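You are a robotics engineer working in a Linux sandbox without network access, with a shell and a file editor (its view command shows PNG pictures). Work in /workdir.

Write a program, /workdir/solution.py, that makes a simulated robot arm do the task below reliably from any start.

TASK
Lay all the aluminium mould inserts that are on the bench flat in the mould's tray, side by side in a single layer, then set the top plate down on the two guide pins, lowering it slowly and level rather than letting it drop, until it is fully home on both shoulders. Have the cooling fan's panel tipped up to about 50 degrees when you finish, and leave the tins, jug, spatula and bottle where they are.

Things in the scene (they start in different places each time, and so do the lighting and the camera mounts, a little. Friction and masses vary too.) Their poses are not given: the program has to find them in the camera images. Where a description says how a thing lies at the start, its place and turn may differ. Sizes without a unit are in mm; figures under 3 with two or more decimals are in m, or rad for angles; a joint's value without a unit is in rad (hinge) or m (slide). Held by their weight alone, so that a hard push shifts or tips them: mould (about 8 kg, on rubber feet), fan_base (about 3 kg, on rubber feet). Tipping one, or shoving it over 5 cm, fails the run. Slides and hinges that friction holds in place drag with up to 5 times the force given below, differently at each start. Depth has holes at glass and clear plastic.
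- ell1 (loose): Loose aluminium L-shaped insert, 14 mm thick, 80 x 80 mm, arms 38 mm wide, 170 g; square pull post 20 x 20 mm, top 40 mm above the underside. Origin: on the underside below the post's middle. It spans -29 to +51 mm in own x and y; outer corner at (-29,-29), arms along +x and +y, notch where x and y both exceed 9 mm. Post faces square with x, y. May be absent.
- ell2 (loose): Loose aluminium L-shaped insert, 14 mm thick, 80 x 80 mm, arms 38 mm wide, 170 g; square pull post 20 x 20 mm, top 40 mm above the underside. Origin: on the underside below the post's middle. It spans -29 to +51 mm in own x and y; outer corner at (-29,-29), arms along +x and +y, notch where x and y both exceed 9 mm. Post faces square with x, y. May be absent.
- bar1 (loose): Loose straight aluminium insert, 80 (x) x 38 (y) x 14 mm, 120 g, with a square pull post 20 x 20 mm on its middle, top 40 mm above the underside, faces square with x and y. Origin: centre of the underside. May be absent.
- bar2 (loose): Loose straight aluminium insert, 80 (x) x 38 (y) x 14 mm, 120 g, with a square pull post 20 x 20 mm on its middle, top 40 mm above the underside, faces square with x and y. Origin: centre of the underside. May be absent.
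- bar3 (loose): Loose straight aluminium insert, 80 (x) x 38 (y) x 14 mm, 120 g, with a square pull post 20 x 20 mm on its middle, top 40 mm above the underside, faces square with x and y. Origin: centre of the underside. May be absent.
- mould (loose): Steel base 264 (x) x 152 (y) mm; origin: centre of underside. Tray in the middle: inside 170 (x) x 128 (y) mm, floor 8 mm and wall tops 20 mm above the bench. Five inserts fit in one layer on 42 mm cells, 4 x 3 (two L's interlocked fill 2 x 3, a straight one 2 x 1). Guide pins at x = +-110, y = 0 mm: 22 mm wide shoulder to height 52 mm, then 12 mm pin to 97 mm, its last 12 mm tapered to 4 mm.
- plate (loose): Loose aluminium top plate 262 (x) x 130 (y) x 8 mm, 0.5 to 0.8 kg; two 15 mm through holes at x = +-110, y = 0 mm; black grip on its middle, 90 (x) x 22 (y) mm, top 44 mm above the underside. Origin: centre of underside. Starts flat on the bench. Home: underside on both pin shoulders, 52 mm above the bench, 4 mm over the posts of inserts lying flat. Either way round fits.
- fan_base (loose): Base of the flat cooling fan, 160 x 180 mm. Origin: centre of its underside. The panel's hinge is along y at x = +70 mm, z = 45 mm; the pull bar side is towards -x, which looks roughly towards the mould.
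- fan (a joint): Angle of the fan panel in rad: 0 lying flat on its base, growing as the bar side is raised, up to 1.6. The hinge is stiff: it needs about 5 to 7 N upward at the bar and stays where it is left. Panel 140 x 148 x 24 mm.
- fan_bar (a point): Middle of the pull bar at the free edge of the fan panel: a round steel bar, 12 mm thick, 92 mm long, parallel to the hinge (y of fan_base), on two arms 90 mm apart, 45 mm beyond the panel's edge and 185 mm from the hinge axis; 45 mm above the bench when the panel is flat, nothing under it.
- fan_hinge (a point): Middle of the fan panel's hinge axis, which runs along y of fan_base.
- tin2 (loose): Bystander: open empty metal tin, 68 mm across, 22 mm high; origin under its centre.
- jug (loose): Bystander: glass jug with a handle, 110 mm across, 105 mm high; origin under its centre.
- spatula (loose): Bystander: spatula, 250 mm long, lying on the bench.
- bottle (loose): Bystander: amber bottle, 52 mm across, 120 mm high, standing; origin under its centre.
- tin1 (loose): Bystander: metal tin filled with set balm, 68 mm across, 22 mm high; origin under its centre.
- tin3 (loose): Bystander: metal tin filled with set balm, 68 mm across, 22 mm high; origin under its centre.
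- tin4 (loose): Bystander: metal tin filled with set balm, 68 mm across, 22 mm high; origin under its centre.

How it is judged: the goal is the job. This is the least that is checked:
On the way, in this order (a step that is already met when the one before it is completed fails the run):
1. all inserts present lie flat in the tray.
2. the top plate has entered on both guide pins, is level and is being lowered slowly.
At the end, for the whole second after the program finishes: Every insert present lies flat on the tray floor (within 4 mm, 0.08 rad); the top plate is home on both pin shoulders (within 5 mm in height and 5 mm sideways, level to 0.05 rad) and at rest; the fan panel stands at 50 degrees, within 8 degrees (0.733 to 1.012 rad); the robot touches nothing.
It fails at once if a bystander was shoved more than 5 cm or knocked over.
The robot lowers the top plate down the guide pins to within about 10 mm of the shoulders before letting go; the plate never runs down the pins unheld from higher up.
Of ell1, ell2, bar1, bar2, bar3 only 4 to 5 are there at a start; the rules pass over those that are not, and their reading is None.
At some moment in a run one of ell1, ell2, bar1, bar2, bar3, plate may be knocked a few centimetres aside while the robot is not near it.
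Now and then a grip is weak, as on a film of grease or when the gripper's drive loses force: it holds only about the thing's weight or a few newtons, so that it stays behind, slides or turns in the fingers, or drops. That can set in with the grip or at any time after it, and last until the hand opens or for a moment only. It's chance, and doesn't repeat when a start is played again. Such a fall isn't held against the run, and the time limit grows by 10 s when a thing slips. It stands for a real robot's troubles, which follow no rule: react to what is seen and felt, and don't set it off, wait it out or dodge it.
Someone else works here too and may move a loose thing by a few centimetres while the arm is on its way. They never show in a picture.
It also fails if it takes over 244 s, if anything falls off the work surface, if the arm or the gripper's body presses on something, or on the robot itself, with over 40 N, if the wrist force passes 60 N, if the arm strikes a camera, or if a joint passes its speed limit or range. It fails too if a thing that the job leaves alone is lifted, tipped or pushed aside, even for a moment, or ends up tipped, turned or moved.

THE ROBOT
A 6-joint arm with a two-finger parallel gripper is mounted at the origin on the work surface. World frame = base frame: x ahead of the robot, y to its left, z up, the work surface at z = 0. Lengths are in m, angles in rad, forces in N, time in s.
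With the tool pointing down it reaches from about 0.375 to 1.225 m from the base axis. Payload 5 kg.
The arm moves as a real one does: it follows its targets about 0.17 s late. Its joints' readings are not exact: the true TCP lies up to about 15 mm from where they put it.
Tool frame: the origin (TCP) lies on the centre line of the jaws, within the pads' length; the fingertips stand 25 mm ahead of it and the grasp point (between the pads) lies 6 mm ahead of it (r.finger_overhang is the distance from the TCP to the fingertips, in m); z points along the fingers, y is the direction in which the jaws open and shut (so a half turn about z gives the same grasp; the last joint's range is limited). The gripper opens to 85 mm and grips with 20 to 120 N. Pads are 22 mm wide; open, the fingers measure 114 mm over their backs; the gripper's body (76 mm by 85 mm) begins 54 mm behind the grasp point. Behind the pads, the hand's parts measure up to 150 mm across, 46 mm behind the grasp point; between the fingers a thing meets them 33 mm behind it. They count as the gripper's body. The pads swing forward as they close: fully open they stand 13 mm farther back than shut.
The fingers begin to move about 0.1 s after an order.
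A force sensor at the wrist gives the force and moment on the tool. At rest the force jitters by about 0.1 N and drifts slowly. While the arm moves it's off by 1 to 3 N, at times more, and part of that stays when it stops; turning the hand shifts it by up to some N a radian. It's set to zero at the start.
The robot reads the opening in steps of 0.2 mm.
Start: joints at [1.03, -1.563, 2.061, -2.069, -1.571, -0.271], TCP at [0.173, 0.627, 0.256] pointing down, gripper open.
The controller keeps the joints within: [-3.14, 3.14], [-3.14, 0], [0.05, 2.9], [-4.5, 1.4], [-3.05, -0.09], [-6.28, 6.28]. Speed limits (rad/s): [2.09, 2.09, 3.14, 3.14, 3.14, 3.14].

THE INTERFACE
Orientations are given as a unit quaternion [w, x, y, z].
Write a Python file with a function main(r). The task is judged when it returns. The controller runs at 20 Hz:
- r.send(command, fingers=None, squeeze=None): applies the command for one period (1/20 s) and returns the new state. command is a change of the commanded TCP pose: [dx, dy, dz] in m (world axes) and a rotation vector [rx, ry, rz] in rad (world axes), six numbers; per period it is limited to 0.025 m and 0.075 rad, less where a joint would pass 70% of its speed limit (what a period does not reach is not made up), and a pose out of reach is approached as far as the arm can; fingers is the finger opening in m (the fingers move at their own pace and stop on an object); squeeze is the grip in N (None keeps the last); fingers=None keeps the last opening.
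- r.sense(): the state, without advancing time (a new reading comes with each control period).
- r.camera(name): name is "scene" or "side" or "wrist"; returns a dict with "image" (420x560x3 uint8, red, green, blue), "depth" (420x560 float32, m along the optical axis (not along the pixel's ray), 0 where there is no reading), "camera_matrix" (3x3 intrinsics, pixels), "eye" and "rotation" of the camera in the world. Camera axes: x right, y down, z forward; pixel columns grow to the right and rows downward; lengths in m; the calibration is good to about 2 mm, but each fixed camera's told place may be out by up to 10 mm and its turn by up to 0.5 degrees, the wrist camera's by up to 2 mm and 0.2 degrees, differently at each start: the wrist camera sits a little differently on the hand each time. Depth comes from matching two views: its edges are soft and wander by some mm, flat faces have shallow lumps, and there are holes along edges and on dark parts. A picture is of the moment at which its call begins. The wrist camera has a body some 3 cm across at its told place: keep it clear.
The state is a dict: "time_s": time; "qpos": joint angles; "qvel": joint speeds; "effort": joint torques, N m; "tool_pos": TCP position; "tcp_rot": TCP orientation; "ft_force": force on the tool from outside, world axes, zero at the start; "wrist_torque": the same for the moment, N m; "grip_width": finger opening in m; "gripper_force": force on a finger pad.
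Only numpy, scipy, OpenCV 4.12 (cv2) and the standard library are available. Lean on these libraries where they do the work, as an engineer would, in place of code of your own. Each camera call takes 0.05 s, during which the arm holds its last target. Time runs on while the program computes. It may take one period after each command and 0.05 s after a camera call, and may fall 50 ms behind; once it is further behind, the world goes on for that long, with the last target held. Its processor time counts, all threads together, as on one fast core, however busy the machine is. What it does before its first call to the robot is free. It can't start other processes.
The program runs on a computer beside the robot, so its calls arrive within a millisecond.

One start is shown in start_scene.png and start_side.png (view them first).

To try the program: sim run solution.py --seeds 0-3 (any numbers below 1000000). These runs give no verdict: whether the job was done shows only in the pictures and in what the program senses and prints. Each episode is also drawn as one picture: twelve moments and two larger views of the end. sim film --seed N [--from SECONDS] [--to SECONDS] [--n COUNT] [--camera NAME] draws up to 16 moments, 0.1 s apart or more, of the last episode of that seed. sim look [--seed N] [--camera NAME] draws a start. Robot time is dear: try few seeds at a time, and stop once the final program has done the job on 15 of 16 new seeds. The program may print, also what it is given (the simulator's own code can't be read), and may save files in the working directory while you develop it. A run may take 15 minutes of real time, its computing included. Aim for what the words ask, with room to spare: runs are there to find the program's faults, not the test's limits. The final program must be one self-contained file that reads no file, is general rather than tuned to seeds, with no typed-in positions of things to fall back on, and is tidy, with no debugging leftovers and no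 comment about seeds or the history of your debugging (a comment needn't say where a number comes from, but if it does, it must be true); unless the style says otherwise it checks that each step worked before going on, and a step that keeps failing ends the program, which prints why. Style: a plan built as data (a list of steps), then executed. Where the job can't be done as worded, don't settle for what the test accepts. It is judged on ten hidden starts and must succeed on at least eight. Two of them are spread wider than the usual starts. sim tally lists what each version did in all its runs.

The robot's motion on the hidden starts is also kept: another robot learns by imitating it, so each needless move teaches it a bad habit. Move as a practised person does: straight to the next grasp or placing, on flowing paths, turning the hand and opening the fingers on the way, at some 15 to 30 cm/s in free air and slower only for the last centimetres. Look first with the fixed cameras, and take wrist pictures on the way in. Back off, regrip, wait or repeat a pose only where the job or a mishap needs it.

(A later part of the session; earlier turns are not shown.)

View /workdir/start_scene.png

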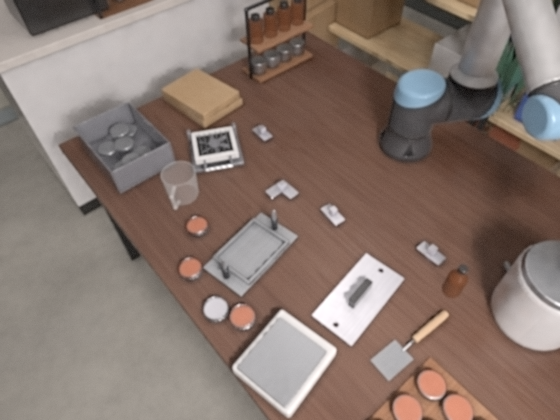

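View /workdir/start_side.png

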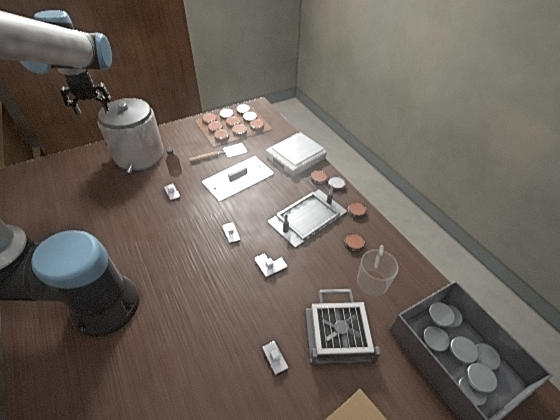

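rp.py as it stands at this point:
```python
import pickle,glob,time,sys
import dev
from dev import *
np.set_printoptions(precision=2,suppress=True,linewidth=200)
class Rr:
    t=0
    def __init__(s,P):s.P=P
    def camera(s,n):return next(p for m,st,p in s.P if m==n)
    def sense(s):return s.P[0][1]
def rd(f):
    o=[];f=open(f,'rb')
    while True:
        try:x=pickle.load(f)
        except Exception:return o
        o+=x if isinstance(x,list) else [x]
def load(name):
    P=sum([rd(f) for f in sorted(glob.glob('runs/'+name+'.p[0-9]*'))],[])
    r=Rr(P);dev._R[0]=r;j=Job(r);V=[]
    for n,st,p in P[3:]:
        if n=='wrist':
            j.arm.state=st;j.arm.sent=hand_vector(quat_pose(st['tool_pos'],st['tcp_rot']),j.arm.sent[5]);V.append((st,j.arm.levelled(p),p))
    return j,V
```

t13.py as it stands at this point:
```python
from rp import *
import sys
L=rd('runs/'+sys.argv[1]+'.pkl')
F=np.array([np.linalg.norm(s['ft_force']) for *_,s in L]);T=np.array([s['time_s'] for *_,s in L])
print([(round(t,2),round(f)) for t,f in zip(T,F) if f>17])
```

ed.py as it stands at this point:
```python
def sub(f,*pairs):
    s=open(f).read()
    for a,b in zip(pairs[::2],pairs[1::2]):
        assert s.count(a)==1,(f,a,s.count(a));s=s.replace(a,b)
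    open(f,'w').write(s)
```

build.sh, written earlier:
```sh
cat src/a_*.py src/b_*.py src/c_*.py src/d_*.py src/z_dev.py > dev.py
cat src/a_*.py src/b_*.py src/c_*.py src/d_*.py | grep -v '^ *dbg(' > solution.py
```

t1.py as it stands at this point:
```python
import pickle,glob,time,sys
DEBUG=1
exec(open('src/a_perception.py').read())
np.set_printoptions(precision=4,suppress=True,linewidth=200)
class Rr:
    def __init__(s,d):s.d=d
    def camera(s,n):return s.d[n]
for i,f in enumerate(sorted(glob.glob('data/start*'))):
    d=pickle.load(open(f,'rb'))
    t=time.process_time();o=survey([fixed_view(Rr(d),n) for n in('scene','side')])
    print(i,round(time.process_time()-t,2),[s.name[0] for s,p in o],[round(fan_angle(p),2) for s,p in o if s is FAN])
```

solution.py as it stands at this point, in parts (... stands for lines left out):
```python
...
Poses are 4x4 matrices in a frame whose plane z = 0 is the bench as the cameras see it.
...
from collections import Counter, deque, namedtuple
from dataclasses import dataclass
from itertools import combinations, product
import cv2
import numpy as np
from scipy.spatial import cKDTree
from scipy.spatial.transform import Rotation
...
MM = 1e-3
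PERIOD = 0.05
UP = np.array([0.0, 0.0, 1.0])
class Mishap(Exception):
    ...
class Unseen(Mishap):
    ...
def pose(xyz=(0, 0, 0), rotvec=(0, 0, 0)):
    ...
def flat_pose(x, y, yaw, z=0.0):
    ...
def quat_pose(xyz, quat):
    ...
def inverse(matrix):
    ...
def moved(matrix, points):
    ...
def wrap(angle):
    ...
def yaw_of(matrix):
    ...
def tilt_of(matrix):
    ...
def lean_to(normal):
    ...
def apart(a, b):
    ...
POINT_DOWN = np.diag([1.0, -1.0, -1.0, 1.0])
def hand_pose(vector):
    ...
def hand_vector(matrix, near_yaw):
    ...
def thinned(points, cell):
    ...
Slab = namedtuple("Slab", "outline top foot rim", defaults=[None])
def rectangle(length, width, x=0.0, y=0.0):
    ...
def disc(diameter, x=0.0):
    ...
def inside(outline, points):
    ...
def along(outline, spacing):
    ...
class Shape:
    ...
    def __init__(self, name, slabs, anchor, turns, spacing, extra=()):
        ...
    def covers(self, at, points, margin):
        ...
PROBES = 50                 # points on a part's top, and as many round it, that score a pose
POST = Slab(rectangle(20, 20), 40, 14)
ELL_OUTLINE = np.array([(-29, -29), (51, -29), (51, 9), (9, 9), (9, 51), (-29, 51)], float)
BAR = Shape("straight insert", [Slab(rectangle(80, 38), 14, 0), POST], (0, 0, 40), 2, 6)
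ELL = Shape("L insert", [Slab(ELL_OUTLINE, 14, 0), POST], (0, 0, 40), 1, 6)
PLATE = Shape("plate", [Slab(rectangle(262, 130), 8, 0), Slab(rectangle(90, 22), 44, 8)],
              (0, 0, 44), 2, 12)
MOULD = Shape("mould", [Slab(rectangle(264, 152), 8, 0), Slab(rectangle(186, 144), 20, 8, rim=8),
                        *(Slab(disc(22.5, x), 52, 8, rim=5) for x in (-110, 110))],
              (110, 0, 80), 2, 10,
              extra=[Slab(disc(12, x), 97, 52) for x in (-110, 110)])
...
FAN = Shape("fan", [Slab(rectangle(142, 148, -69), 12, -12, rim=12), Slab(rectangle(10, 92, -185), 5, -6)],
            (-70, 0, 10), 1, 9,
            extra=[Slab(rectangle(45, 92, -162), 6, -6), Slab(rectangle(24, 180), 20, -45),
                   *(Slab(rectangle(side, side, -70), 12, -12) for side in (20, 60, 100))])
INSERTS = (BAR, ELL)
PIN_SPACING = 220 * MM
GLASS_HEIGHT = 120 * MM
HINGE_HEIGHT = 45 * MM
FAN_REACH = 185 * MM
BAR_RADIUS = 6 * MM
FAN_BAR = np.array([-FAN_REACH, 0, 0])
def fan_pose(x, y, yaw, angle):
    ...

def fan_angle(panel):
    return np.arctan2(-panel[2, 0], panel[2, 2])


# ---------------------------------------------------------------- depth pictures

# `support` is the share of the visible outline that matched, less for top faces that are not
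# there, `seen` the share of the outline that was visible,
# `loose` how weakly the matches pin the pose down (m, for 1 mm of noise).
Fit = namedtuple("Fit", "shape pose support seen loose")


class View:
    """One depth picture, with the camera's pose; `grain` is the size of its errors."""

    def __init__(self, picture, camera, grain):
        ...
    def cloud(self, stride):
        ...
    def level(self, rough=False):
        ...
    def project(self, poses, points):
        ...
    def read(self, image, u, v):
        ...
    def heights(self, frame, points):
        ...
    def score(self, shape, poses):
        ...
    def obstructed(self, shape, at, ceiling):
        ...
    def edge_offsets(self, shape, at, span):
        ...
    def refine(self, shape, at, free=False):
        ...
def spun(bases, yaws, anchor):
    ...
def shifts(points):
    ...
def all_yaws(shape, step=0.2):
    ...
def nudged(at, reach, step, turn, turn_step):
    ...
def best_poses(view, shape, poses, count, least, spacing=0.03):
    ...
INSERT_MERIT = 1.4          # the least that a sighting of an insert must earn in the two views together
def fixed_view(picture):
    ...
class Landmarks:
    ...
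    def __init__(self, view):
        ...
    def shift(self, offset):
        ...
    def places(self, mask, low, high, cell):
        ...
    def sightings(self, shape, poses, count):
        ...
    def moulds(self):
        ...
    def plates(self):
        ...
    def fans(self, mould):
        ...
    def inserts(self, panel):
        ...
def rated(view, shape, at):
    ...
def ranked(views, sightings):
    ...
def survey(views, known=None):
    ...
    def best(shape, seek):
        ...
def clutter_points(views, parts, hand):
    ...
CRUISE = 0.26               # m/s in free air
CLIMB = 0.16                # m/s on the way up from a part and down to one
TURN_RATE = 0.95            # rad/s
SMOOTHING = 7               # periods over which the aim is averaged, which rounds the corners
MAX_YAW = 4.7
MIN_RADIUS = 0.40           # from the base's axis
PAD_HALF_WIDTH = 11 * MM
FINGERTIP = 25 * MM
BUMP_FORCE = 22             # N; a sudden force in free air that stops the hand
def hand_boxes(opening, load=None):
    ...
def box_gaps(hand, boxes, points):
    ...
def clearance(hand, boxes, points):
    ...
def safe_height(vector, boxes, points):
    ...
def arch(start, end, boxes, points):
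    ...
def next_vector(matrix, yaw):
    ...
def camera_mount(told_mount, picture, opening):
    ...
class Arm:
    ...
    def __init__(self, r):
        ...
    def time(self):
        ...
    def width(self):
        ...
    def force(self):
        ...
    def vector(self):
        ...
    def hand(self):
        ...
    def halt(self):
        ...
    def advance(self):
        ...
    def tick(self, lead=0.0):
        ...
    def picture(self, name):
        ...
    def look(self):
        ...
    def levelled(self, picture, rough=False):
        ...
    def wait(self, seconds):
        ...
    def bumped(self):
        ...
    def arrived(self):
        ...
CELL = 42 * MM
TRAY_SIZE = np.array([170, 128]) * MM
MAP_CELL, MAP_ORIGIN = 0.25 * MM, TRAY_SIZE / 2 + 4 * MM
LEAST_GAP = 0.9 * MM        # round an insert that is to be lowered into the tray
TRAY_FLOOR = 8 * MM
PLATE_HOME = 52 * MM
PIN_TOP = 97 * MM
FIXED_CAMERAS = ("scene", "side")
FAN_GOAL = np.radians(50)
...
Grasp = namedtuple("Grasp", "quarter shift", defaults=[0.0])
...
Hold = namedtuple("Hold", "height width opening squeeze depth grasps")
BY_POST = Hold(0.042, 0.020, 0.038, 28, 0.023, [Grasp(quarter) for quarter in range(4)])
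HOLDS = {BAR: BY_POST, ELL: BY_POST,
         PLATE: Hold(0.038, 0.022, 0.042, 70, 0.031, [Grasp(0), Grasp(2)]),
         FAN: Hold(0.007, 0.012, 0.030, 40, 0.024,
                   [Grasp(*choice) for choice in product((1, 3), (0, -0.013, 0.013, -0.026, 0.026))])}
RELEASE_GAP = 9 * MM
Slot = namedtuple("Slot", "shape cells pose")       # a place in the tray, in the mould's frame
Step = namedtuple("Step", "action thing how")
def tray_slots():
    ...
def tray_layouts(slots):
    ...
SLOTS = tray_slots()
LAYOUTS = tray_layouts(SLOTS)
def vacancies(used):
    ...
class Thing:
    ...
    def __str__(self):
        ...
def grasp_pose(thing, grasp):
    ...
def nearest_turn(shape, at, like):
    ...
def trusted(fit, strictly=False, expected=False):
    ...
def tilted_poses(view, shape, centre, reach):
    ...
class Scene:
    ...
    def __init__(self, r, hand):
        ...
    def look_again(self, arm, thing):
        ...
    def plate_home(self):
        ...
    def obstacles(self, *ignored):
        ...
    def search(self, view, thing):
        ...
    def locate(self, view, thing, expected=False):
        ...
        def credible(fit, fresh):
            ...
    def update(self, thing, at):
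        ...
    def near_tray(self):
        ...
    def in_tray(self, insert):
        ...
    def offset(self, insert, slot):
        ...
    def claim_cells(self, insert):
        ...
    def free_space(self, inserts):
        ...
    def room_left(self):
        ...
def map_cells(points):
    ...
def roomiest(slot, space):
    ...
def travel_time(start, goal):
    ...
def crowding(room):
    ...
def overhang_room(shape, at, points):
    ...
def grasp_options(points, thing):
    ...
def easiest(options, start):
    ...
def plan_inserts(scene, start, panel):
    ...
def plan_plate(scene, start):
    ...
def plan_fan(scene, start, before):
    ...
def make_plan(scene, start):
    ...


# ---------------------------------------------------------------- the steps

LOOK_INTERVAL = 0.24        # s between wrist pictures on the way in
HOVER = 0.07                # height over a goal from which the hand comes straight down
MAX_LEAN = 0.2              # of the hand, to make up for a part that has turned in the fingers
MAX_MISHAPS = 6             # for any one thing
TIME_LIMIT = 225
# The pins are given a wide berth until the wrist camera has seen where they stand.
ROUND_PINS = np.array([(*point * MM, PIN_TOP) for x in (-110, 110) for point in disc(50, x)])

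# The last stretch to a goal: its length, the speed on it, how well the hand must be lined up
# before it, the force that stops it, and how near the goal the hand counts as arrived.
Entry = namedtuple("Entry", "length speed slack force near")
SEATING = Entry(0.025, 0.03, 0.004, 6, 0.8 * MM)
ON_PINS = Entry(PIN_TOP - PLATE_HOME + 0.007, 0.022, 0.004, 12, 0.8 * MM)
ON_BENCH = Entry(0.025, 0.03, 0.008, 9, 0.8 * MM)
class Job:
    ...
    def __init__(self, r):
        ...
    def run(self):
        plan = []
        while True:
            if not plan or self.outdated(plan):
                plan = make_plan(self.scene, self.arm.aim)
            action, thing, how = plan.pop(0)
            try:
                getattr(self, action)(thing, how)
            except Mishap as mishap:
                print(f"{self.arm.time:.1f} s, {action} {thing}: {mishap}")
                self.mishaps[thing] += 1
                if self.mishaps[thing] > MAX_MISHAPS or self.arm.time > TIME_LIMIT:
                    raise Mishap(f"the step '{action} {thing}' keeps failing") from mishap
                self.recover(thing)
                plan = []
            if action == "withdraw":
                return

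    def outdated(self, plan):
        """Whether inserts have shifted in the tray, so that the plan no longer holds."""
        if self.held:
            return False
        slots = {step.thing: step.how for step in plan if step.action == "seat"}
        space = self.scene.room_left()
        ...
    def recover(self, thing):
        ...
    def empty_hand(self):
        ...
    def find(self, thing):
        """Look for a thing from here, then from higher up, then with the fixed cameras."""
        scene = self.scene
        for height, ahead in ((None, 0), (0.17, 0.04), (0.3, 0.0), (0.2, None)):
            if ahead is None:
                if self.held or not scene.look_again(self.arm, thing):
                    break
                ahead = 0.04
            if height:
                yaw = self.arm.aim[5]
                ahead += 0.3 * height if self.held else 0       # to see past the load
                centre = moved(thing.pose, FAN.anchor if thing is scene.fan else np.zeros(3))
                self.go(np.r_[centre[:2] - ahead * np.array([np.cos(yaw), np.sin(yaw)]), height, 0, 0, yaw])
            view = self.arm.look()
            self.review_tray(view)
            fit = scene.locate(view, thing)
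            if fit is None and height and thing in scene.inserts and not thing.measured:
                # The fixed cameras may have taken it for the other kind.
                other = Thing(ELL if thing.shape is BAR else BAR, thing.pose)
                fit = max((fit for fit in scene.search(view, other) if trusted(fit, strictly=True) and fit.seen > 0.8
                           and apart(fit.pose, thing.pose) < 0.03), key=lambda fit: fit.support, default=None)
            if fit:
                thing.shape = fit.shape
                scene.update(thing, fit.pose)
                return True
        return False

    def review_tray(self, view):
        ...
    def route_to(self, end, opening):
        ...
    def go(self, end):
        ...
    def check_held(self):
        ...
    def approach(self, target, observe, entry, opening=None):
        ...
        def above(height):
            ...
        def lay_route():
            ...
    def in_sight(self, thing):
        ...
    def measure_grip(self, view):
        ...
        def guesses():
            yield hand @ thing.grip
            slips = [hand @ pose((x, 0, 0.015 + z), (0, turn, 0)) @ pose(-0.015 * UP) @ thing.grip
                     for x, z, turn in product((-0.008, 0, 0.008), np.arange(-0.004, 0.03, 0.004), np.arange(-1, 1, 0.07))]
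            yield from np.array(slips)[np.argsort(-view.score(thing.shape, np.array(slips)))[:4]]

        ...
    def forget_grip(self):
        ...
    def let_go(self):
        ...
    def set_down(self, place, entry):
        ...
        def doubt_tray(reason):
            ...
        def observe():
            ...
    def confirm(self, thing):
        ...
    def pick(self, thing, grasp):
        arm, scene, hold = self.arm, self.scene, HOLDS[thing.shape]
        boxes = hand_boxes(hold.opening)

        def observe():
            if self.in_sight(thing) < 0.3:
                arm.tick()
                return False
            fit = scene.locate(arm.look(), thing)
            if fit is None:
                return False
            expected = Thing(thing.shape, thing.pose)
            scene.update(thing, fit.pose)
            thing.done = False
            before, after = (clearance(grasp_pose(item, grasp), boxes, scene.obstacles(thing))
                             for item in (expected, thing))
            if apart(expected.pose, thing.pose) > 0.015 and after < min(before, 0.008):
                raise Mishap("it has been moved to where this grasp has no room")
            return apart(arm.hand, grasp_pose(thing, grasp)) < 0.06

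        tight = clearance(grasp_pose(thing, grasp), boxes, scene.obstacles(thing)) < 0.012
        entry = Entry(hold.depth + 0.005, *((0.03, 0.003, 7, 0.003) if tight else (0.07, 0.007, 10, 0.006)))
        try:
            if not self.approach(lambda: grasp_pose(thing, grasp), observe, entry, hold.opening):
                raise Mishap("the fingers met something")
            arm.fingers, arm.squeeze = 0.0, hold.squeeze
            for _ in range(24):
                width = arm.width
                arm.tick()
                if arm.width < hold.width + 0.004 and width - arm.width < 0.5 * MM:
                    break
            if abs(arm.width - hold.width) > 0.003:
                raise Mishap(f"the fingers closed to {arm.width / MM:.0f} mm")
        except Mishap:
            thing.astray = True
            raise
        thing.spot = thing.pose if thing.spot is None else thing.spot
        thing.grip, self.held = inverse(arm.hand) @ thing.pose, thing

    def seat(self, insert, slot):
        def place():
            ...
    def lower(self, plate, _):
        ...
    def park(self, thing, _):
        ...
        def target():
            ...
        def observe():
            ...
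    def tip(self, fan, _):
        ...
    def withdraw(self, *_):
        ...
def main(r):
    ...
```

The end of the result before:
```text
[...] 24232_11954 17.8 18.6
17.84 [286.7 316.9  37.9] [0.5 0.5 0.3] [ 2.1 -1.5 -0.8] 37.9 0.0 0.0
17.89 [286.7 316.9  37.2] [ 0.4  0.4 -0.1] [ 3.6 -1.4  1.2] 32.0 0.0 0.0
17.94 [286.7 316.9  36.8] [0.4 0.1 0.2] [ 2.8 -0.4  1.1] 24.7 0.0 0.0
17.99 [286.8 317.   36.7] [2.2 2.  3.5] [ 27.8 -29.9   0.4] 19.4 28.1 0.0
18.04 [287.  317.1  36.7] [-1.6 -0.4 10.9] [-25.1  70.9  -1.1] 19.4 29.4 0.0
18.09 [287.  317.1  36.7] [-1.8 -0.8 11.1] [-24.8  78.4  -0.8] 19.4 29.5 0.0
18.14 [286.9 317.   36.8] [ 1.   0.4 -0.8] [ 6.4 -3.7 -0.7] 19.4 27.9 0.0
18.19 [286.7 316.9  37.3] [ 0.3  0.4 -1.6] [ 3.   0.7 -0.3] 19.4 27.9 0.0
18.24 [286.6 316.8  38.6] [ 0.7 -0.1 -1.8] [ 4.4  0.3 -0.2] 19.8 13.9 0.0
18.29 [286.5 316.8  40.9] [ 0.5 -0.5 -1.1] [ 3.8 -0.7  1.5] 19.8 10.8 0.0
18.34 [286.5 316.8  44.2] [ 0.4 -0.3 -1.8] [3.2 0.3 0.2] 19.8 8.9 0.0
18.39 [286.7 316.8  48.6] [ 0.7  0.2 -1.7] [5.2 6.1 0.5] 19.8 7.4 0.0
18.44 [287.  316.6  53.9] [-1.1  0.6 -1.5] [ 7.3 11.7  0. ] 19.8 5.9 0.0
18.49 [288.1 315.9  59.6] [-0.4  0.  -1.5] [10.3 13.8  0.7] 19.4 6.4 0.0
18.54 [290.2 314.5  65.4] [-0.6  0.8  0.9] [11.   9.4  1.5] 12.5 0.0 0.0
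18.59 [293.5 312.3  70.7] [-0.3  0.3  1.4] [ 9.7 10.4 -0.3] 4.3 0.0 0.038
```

```bash
cd /workdir && cat > t13.py <<'E'
from rp import *
import sys,re
for f in sorted(glob.glob('runs/*.log')):
    m=re.search(r'([\d.]+) step lower',open(f).read())
    if not m:continue
    t=float(m.group(1));L=rd(f[:-4]+'.pkl')
    print(f,[ (round(s['ft_force'][2]),round(s['grip_width']*1e3)) for *_,s in L if t-.2<s['time_s']<t+.15])
E
python t13.py
```

```text
Traceback (most recent call last):
  File "/workdir/t13.py", line 6, in <module>
    t=float(m.group(1));L=rd(f[:-4]+'.pkl')
                          ~~^^^^^^^^^^^^^^^
  File "/workdir/rp.py", line 11, in rd
    o=[];f=open(f,'rb')
           ~~~~^^^^^^^^
FileNotFoundError: [Errno 2] No such file or directory: 'runs/22139_6599.pkl'
```

```bash
cd /workdir && sed -i "s/    if not m:continue/    if not m or not glob.glob(f[:-4]+'.pkl'):continue/" t13.py; python t13.py
```

```text
runs/22492_11066.log [(0, 29), (35, 22), (17, 21), (16, 21), (15, 21), (-2, 21)]
runs/22511_11062.log [(0, 36), (0, 29), (43, 22), (15, 21), (14, 21), (13, 21), (-2, 21)]
runs/22771_10867.log [(0, 29), (36, 22), (12, 21), (10, 21), (10, 21), (-2, 21), (-8, 21)]
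runs/22771_10868.log [(0, 29), (30, 22), (11, 21), (10, 21), (9, 21), (-2, 21)]
runs/22771_10871.log [(0, 36), (0, 29), (32, 22), (12, 21), (11, 21), (10, 21), (-2, 21)]
runs/22771_10872.log [(0, 29), (33, 22), (12, 21), (11, 21), (10, 21), (-2, 21), (-8, 21)]
runs/22939_29654.log [(0, 29), (45, 22), (16, 21), (15, 21), (14, 21), (-3, 21), (-8, 21)]
runs/22939_29655.log [(0, 36), (0, 29), (29, 22), (14, 21), (15, 21), (13, 21), (-3, 21)]
runs/23091_16815.log [(-1, 36), (0, 29), (39, 22), (14, 21), (12, 21), (11, 21), (-2, 21)]
runs/23091_16816.log [(0, 29), (27, 22), (13, 21), (12, 21), (11, 21), (-2, 21), (-7, 21)]
runs/23091_16818.log [(0, 36), (0, 29), (35, 22), (14, 21), (13, 21), (11, 21), (-2, 21)]
runs/23091_16820.log [(0, 29), (27, 22), (12, 21), (11, 21), (10, 21), (-2, 21), (-8, 21)]
runs/24057_17536.log [(0, 36), (0, 29), (43, 22), (12, 21), (10, 21), (9, 21), (-2, 21)]
runs/24057_17538.log [(0, 29), (44, 22), (13, 21), (13, 21), (12, 21), (-2, 21), (-7, 21)]
runs/24057_17539.log [(0, 29), (42, 22), (15, 21), (16, 21), (13, 21), (-3, 21), (-8, 21)]
runs/24057_17541.log [(0, 29), (35, 22), (14, 21), (15, 21), (13, 21), (-3, 21), (-8, 21)]
runs/24231_11953.log [(0, 29), (42, 22), (11, 21), (10, 21), (9, 21), (-2, 21)]
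runs/24232_11954.log [(0, 29), (45, 22), (14, 21), (13, 21), (12, 21), (-2, 21)]
runs/24232_11956.log [(0, 29), (38, 22), (13, 21), (12, 21), (11, 21), (-2, 21)]
runs/24232_11959.log [(0, 29), (31, 22), (11, 21), (9, 21), (9, 21), (-2, 21), (-8, 21)]
runs/24352_30372.log [(0, 36), (0, 29), (36, 22), (16, 21), (15, 21), (14, 21), (-3, 21)]
runs/24352_30375.log [(0, 29), (29, 22), (10, 21), (11, 21), (10, 21), (-1, 21), (-6, 21)]
runs/24353_30374.log [(0, 36), (0, 29), (32, 22), (13, 21), (11, 21), (10, 21), (-2, 21)]
runs/24505_16431.log [(0, 29), (30, 22), (15, 21), (15, 21), (14, 21), (-3, 21), (-8, 21)]
runs/24505_16434.log [(0, 36), (0, 29), (44, 22), (14, 21), (11, 21), (-2, 21), (-6, 21)]
runs/24695_30864.log [(0, 36), (0, 29), (46, 22), (21, 21), (20, 21), (18, 21), (-2, 21)]
runs/24695_30865.log [(0, 36), (0, 29), (26, 22), (12, 21), (10, 21), (9, 21), (-2, 21)]
runs/24695_30866.log [(-1, 36), (0, 29), (32, 22), (16, 21), (15, 21), (14, 21), (-2, 21)]
```

```bash
cd /workdir && python - <<'E'
from ed import sub
sub('src/d_steps.py','arm.fingers, arm.squeeze = 0.0, hold.squeeze\n','arm.fingers, arm.squeeze = 0.0, CLOSING_SQUEEZE\n',
'''        thing.spot = thing.pose if thing.spot is None else thing.spot
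''','''        arm.squeeze = hold.squeeze
        thing.spot = thing.pose if thing.spot is None else thing.spot
''','''MAX_MISHAPS = 6 ''','''CLOSING_SQUEEZE = 28        # N; the pads swing forward as they close and push the part down
MAX_MISHAPS = 6 ''','''TIME_LIMIT = 225
''','''TIME_LIMIT = 225            # s, after which a mishap ends the program
''','''            slips = [hand @ pose((x, 0, 0.015 + z), (0, turn, 0)) @ pose(-0.015 * UP) @ thing.grip
                     for x, z, turn in product((-0.008, 0, 0.008), np.arange(-0.004, 0.03, 0.004), np.arange(-1, 1, 0.07))]
            yield from np.array(slips)[np.argsort(-view.score(thing.shape, np.array(slips)))[:4]]
''','''            ways = product((-0.008, 0, 0.008), np.arange(-0.004, 0.03, 0.004), np.arange(-1, 1, 0.07))
            slips = np.array([hand @ pose((x, 0, 0.015 + z), (0, turn, 0)) @ pose(-0.015 * UP) @ thing.grip
                              for x, z, turn in ways])
            yield from slips[np.argsort(-view.score(thing.shape, slips))[:4]]
''','''        """Look for a thing from here, then from higher up, then with the fixed cameras."""''',
'''        """Look for a thing from here, from higher up, then with the fixed cameras; returns whether it was found."""''')
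sub('src/a_perception.py','''# `support` is the share of the visible outline that matched, less for top faces that are not
# there, `seen` the share of the outline that was visible,
# `loose` how weakly the matches pin the pose down (m, for 1 mm of noise).
''','''# `support` is the share of the visible outline that matched (less where top faces are missing),
# `seen` the share of the outline that was visible, and `loose` how weakly the matches pin the
# pose down (m, for 1 mm of noise).
''')
E
sh build.sh; python -m pyflakes solution.py 2>&1 | head; awk 'length>118{print FILENAME": "FNR": "length}' solution.py; grep -n -i 'dbg\|seed\|debug' solution.py; python - <<'E'
import re,ast,collections
s=open('/workdir/solution.py').read();t=ast.parse(s)
names=set()
for n in ast.walk(t):
    if isinstance(n,(ast.FunctionDef,ast.ClassDef)):names.add(n.name)
    if isinstance(n,ast.Name) and isinstance(n.ctx,ast.Store):names.add(n.id)
    if isinstance(n,ast.Attribute) and isinstance(n.ctx,ast.Store):names.add(n.attr)
    if isinstance(n,ast.alias):names.add(n.asname or n.name)
print([n for n in names if len(re.findall(r'\b'+re.escape(n)+r'\b',s))<2])
E
wc -l solution.py
```

```text
['main', '__str__']
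1561 solution.py
```

```bash
cd /workdir && python - <<'E'
from ed import sub
sub('src/d_steps.py','''            if action == "withdraw":
                return
''','''            if action == "withdraw":
                return self.report()

    def report(self):
        scene = self.scene
        print(f"Done: {sum(insert.done for insert in scene.inserts)} inserts in the tray, "
              f"plate {(scene.plate.pose[2, 3] - PLATE_HOME) / MM:+.1f} mm from its home height, "
              f"fan at {np.degrees(fan_angle(scene.fan.pose)):.1f} degrees")
''')
E
sh build.sh; sim run solution.py --seeds 200-203
```

```text
seed 200: ran (50.29 s, 0.84 s of it while the program computed)
  peaks (forces smoothed over 0.04 s; joint_speed as a share of its limit): {'wrist_N': 12.96, 'joint_speed': 0.32}
  printed:
    Done: 5 inserts in the tray, plate +0.3 mm from its home height, fan at 50.1 degrees
seed 201: ran (54.58 s, 1.57 s of it while the program computed)
  peaks (forces smoothed over 0.04 s; joint_speed as a share of its limit): {'wrist_N': 13.48, 'joint_speed': 0.47}; upsets: ['bar2 knocked at 9.4 s']
  printed:
    4.7 s, seat straight insert: it slipped out of the fingers
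    11.9 s, pick straight insert: it has been moved to where this grasp has no room
    15.2 s, seat straight insert: it slipped out of the fingers
    Done: 5 inserts in the tray, plate +0.1 mm from its home height, fan at 50.1 degrees
seed 202: ran (46.8 s, 1.05 s of it while the program computed)
  peaks (forces smoothed over 0.04 s; joint_speed as a share of its limit): {'wrist_N': 12.27, 'joint_speed': 0.42}; upsets: ['ell1 knocked at 32.4 s']
  printed:
    5.1 s, seat straight insert: it slipped out of the fingers
    Done: 4 inserts in the tray, plate +0.1 mm from its home height, fan at 49.8 degrees
seed 203: ran (48.99 s, 0.84 s of it while the program computed)
  peaks (forces smoothed over 0.04 s; joint_speed as a share of its limit): {'wrist_N': 11.82, 'joint_speed': 0.39}; upsets: ['ell1 was moved 23 mm at 3.1 s', 'plate knocked at 12.8 s']
  printed:
    Done: 5 inserts in the tray, plate +0.0 mm from its home height, fan at 49.8 degrees
seed 200 drawn, picture: /workdir/pics/film_93_200.png
seed 201 drawn, picture: /workdir/pics/film_93_201.png
seed 202 drawn, picture: /workdir/pics/film_93_202.png
seed 203 drawn, picture: /workdir/pics/film_93_203.png
4 run
```

View /workdir/pics/film_93_202.png

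```bash
cd /workdir && sim run solution.py --seeds 204-207
```

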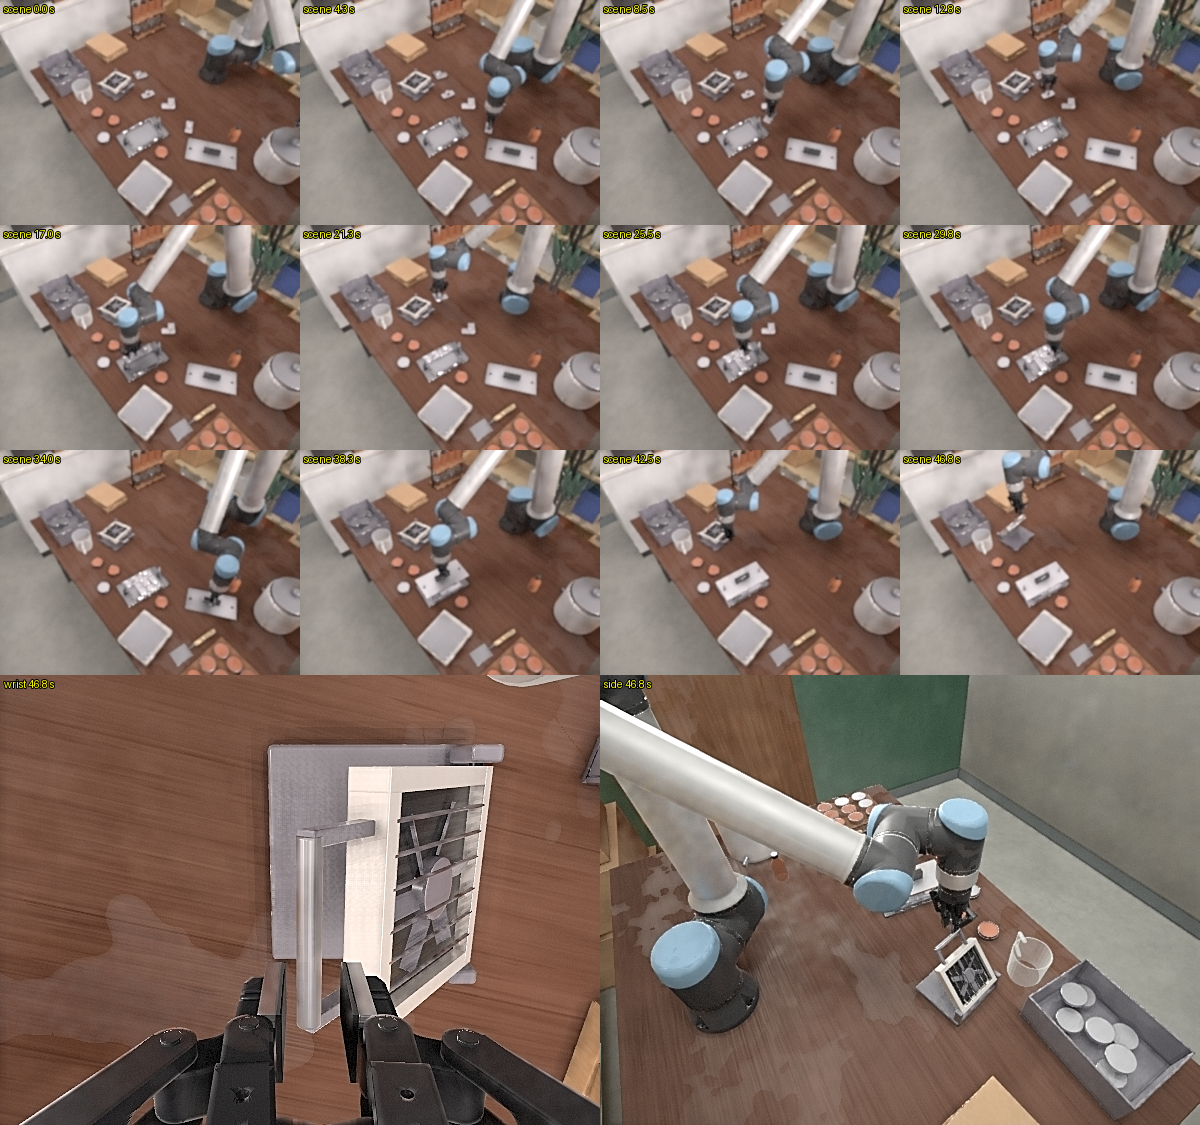

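```text
seed 204: ran (45.39 s, 0.74 s of it while the program computed)
  peaks (forces smoothed over 0.04 s; joint_speed as a share of its limit): {'wrist_N': 11.81, 'joint_speed': 0.44}; upsets: ['ell1 knocked at 31.4 s']
  printed:
    Done: 4 inserts in the tray, plate -0.1 mm from its home height, fan at 49.8 degrees
seed 205: ran (48.49 s, 1.14 s of it while the program computed)
  peaks (forces smoothed over 0.04 s; joint_speed as a share of its limit): {'wrist_N': 13.07, 'joint_speed': 0.51}; upsets: ['mould was moved 21 mm at 8.8 s', 'ell2 knocked at 11.7 s']
  printed:
    4.9 s, seat straight insert: it slipped out of the fingers
    20.3 s, seat straight insert: it slipped out of the fingers
    Done: 4 inserts in the tray, plate +0.2 mm from its home height, fan at 49.9 degrees
seed 206: ran (43.49 s, 0.79 s of it while the program computed)
  peaks (forces smoothed over 0.04 s; joint_speed as a share of its limit): {'wrist_N': 14.98, 'joint_speed': 0.47}; upsets: ['mould was moved 22 mm at 6.0 s']
  printed:
    Done: 4 inserts in the tray, plate +0.2 mm from its home height, fan at 50.0 degrees
seed 207: ran (51.89 s, 0.79 s of it while the program computed)
  peaks (forces smoothed over 0.04 s; joint_speed as a share of its limit): {'wrist_N': 12.81, 'joint_speed': 0.48}; upsets: ['ell1 was moved 16 mm at 3.0 s', 'bar2 knocked at 40.0 s']
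  printed:
    Done: 5 inserts in the tray, plate +0.3 mm from its home height, fan at 50.0 degrees
seed 204 drawn, picture: /workdir/pics/film_97_204.png
seed 205 drawn, picture: /workdir/pics/film_97_205.png
seed 206 drawn, picture: /workdir/pics/film_97_206.png
seed 207 drawn, picture: /workdir/pics/film_97_207.png
4 run
```

```bash
cd /workdir && sim run solution.py --seeds 208-211; sim run solution.py --seeds 212-215
```

```text
seed 208: ran (48.66 s, 0.86 s of it while the program computed)
  peaks (forces smoothed over 0.04 s; joint_speed as a share of its limit): {'wrist_N': 13.09, 'joint_speed': 0.39}; upsets: ['ell1 knocked at 27.2 s']
  printed:
    11.3 s, seat L insert: it slipped out of the fingers
    Done: 4 inserts in the tray, plate +0.0 mm from its home height, fan at 49.8 degrees
seed 209: ran (52.58 s, 0.78 s of it while the program computed)
  peaks (forces smoothed over 0.04 s; joint_speed as a share of its limit): {'wrist_N': 11.07, 'joint_speed': 0.42}
  printed:
    Done: 5 inserts in the tray, plate +0.2 mm from its home height, fan at 50.0 degrees
seed 210: ran (51.13 s, 0.78 s of it while the program computed)
  peaks (forces smoothed over 0.04 s; joint_speed as a share of its limit): {'wrist_N': 13.95, 'joint_speed': 0.44}; upsets: ['ell1 was moved 23 mm at 23.2 s', 'bar1 knocked at 37.9 s']
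  printed:
    Done: 5 inserts in the tray, plate +0.2 mm from its home height, fan at 50.1 degrees
seed 211: ran (51.52 s, 0.77 s of it while the program computed)
  peaks (forces smoothed over 0.04 s; joint_speed as a share of its limit): {'wrist_N': 16.42, 'joint_speed': 0.46}; upsets: ['ell1 was moved 22 mm at 8.8 s', 'plate knocked at 24.4 s']
  printed:
    Done: 5 inserts in the tray, plate +0.5 mm from its home height, fan at 50.1 degrees
seed 208 drawn, picture: /workdir/pics/film_101_208.png
seed 209 drawn, picture: /workdir/pics/film_101_209.png
seed 210 drawn, picture: /workdir/pics/film_101_210.png
seed 211 drawn, picture: /workdir/pics/film_101_211.png
4 run
seed 212: ran (52.32 s, 0.97 s of it while the program computed)
  peaks (forces smoothed over 0.04 s; joint_speed as a share of its limit): {'wrist_N': 12.08, 'joint_speed': 0.45}
  printed:
    Done: 5 inserts in the tray, plate +0.5 mm from its home height, fan at 50.2 degrees
seed 213: ran (49.88 s, 0.83 s of it while the program computed)
  peaks (forces smoothed over 0.04 s; joint_speed as a share of its limit): {'wrist_N': 12.97, 'joint_speed': 0.34}
  printed:
    Done: 5 inserts in the tray, plate +0.0 mm from its home height, fan at 49.9 degrees
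seed 214: ran (43.09 s, 0.79 s of it while the program computed)
  peaks (forces smoothed over 0.04 s; joint_speed as a share of its limit): {'wrist_N': 11.34, 'joint_speed': 0.38}; upsets: ['ell1 was moved 24 mm at 4.8 s', 'plate knocked at 20.1 s']
  printed:
    Done: 4 inserts in the tray, plate +0.1 mm from its home height, fan at 49.8 degrees
seed 215: ran (47.7 s, 0.95 s of it while the program computed)
  peaks (forces smoothed over 0.04 s; joint_speed as a share of its limit): {'wrist_N': 14.67, 'joint_speed': 0.38}; upsets: ['ell1 was moved 25 mm at 2.8 s']
  printed:
    11.8 s, seat straight insert: it slipped out of the fingers
    Done: 4 inserts in the tray, plate +0.3 mm from its home height, fan at 50.1 degrees
seed 212 drawn, picture: /workdir/pics/film_105_212.png
seed 213 drawn, picture: /workdir/pics/film_105_213.png
seed 214 drawn, picture: /workdir/pics/film_105_214.png
seed 215 drawn, picture: /workdir/pics/film_105_215.png
4 run
```

```bash
cd /workdir && python - <<'E'
import cv2,glob,numpy as np
T=[]
for s in range(200,216):
    im=cv2.imread(sorted(glob.glob(f'pics/film_*_{s}.png'))[-1])
    a=cv2.resize(im[30:215,40:280],(390,300),interpolation=cv2.INTER_CUBIC);b=cv2.resize(im[480:665,940:1180],(390,300),interpolation=cv2.INTER_CUBIC)
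    c=cv2.resize(im[775:1075,720:1110],(390,300));t=np.hstack([a,b,c]);cv2.putText(t,str(s),(5,25),0,.8,(0,255,255),2);T.append(t)
for i in range(4):cv2.imwrite(f'pics/m{i}.png',np.vstack(T[4*i:4*i+4]))
E
sim tally | tail -3; sim film --seed 210 --from 37.5 --to 42 --n 6 --camera side
```

View /workdir/pics/m0.png

View /workdir/pics/m1.png

View /workdir/pics/m2.png

View /workdir/pics/m3.png

```text
version 18, inj_d2.py: 1 runs, on seeds 115; peak wrist force 42 N, highest fall 0 mm, largest shift of a thing to be left alone 0 mm
version 19, drop.py: 3 runs, on seeds 129-131; peak wrist force 57 N, highest fall 79 mm, largest shift of a thing to be left alone 0 mm
version 20, solution.py as it stands: 16 runs, on seeds 200-215; peak wrist force 16 N, highest fall 0 mm, largest shift of a thing to be left alone 0 mm
picture: /workdir/pics/part_3_210.png
```

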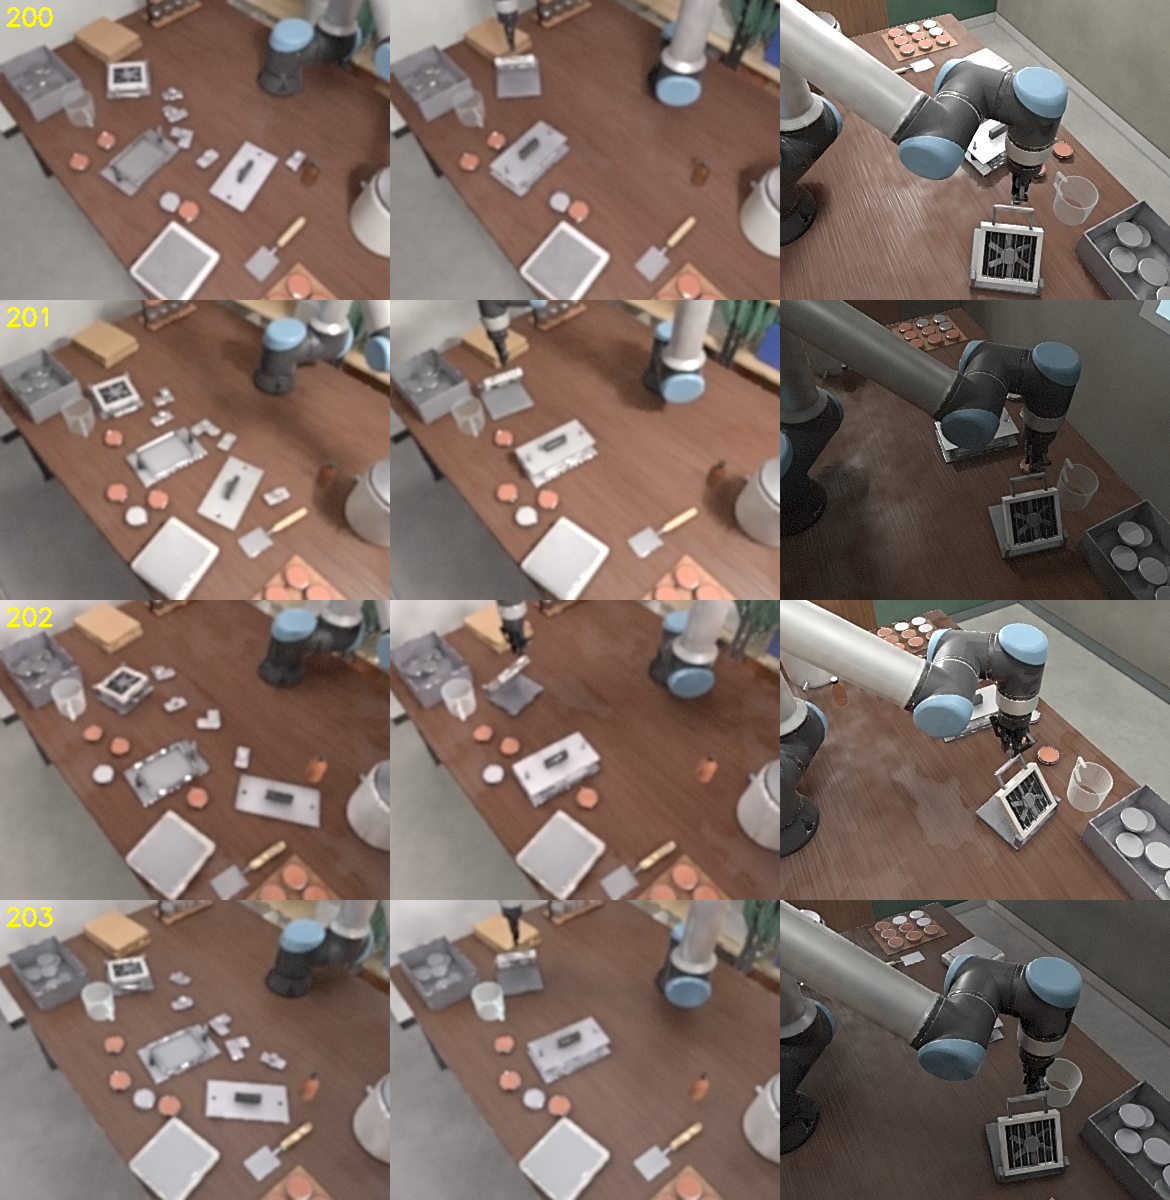

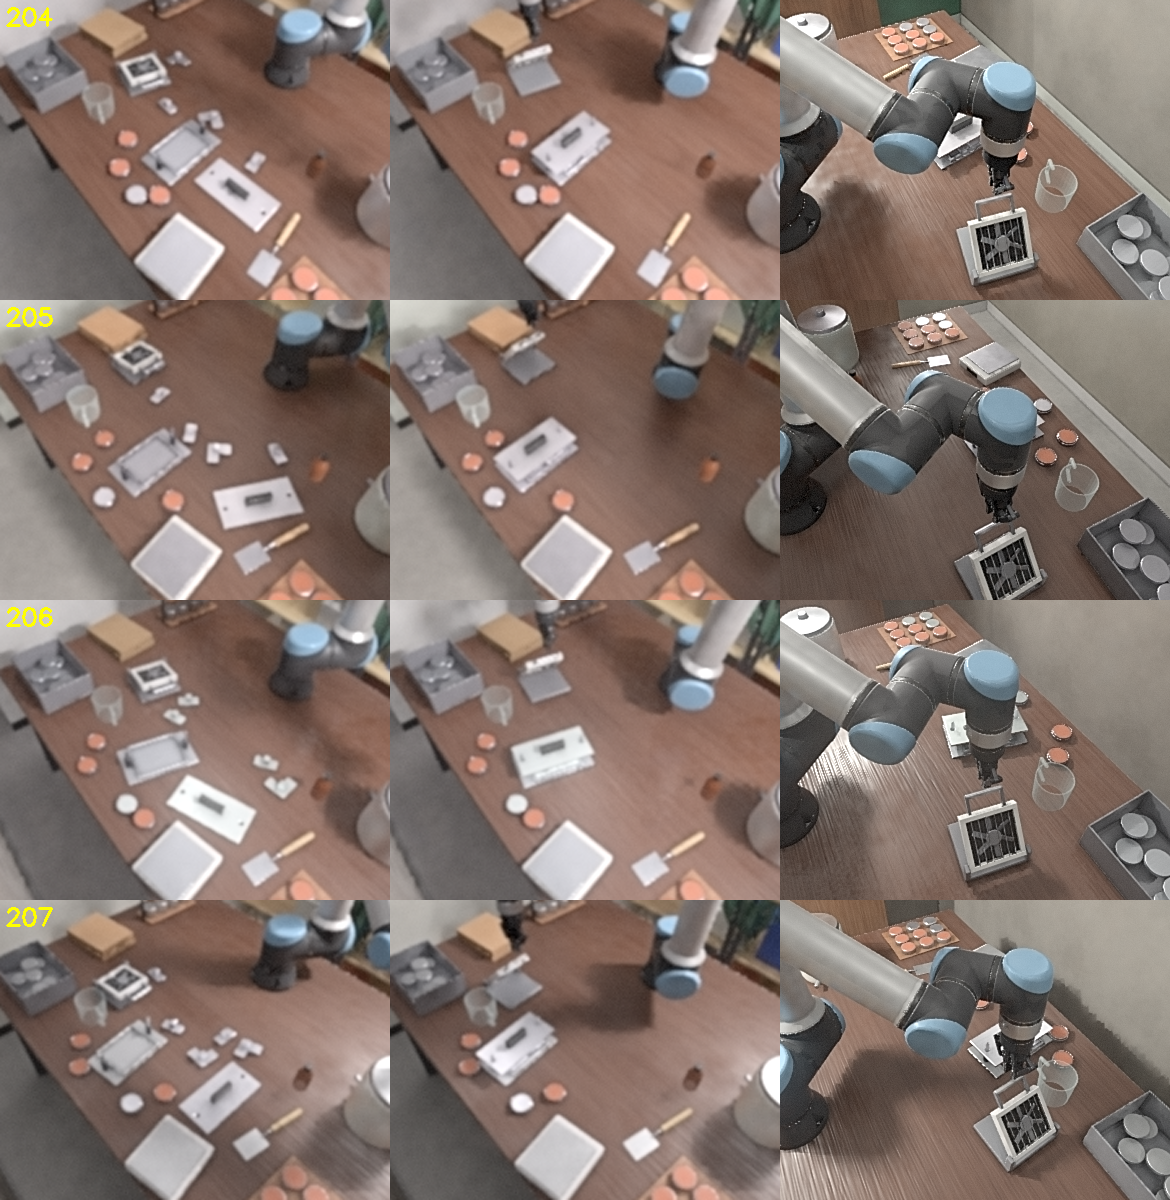

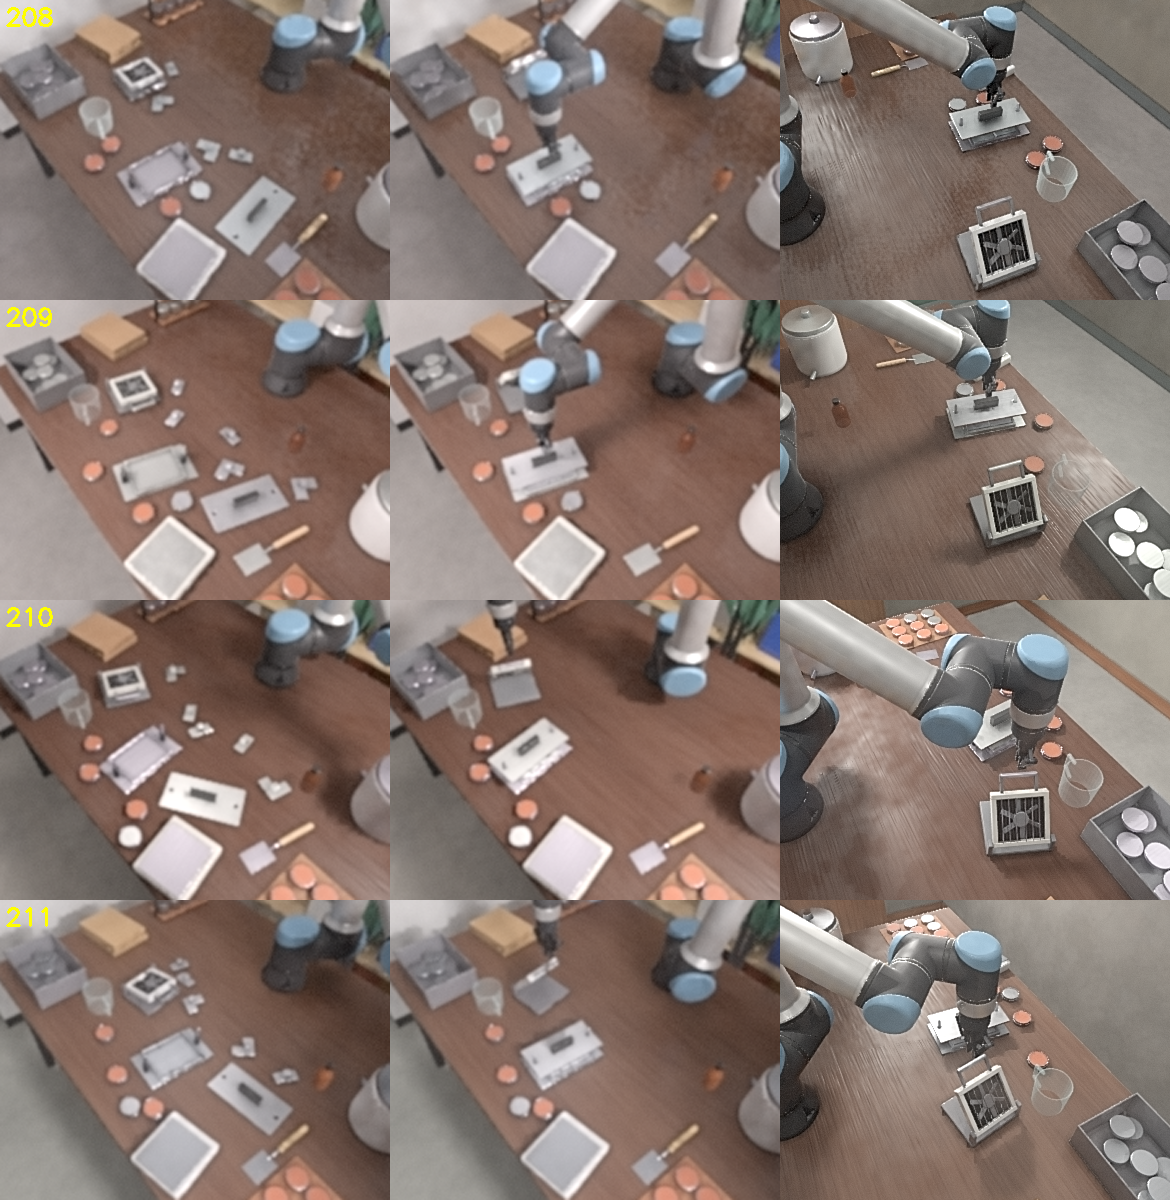

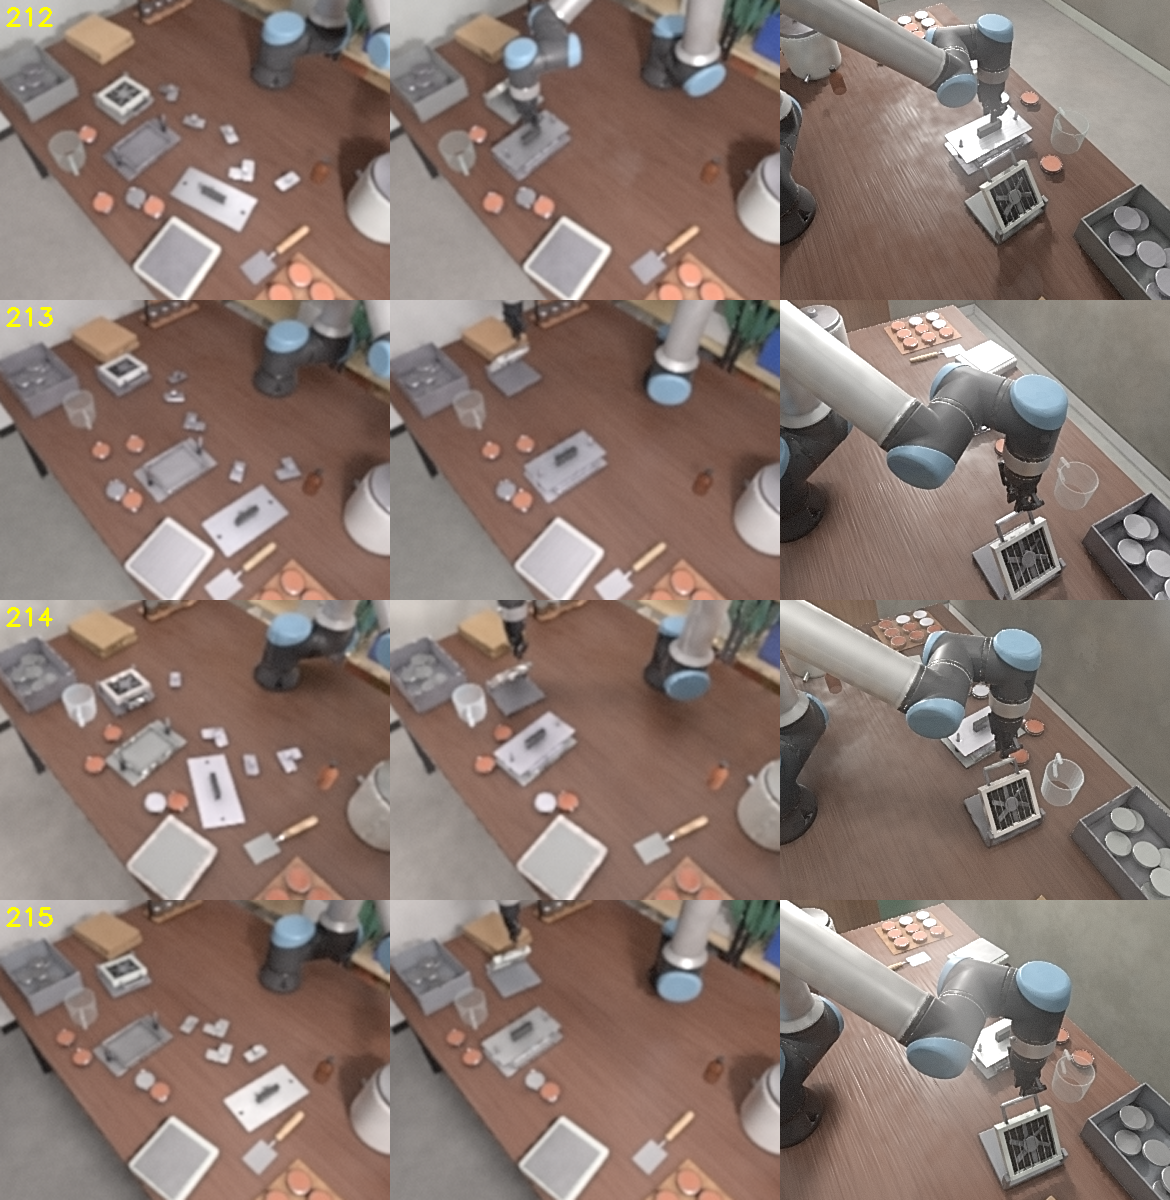

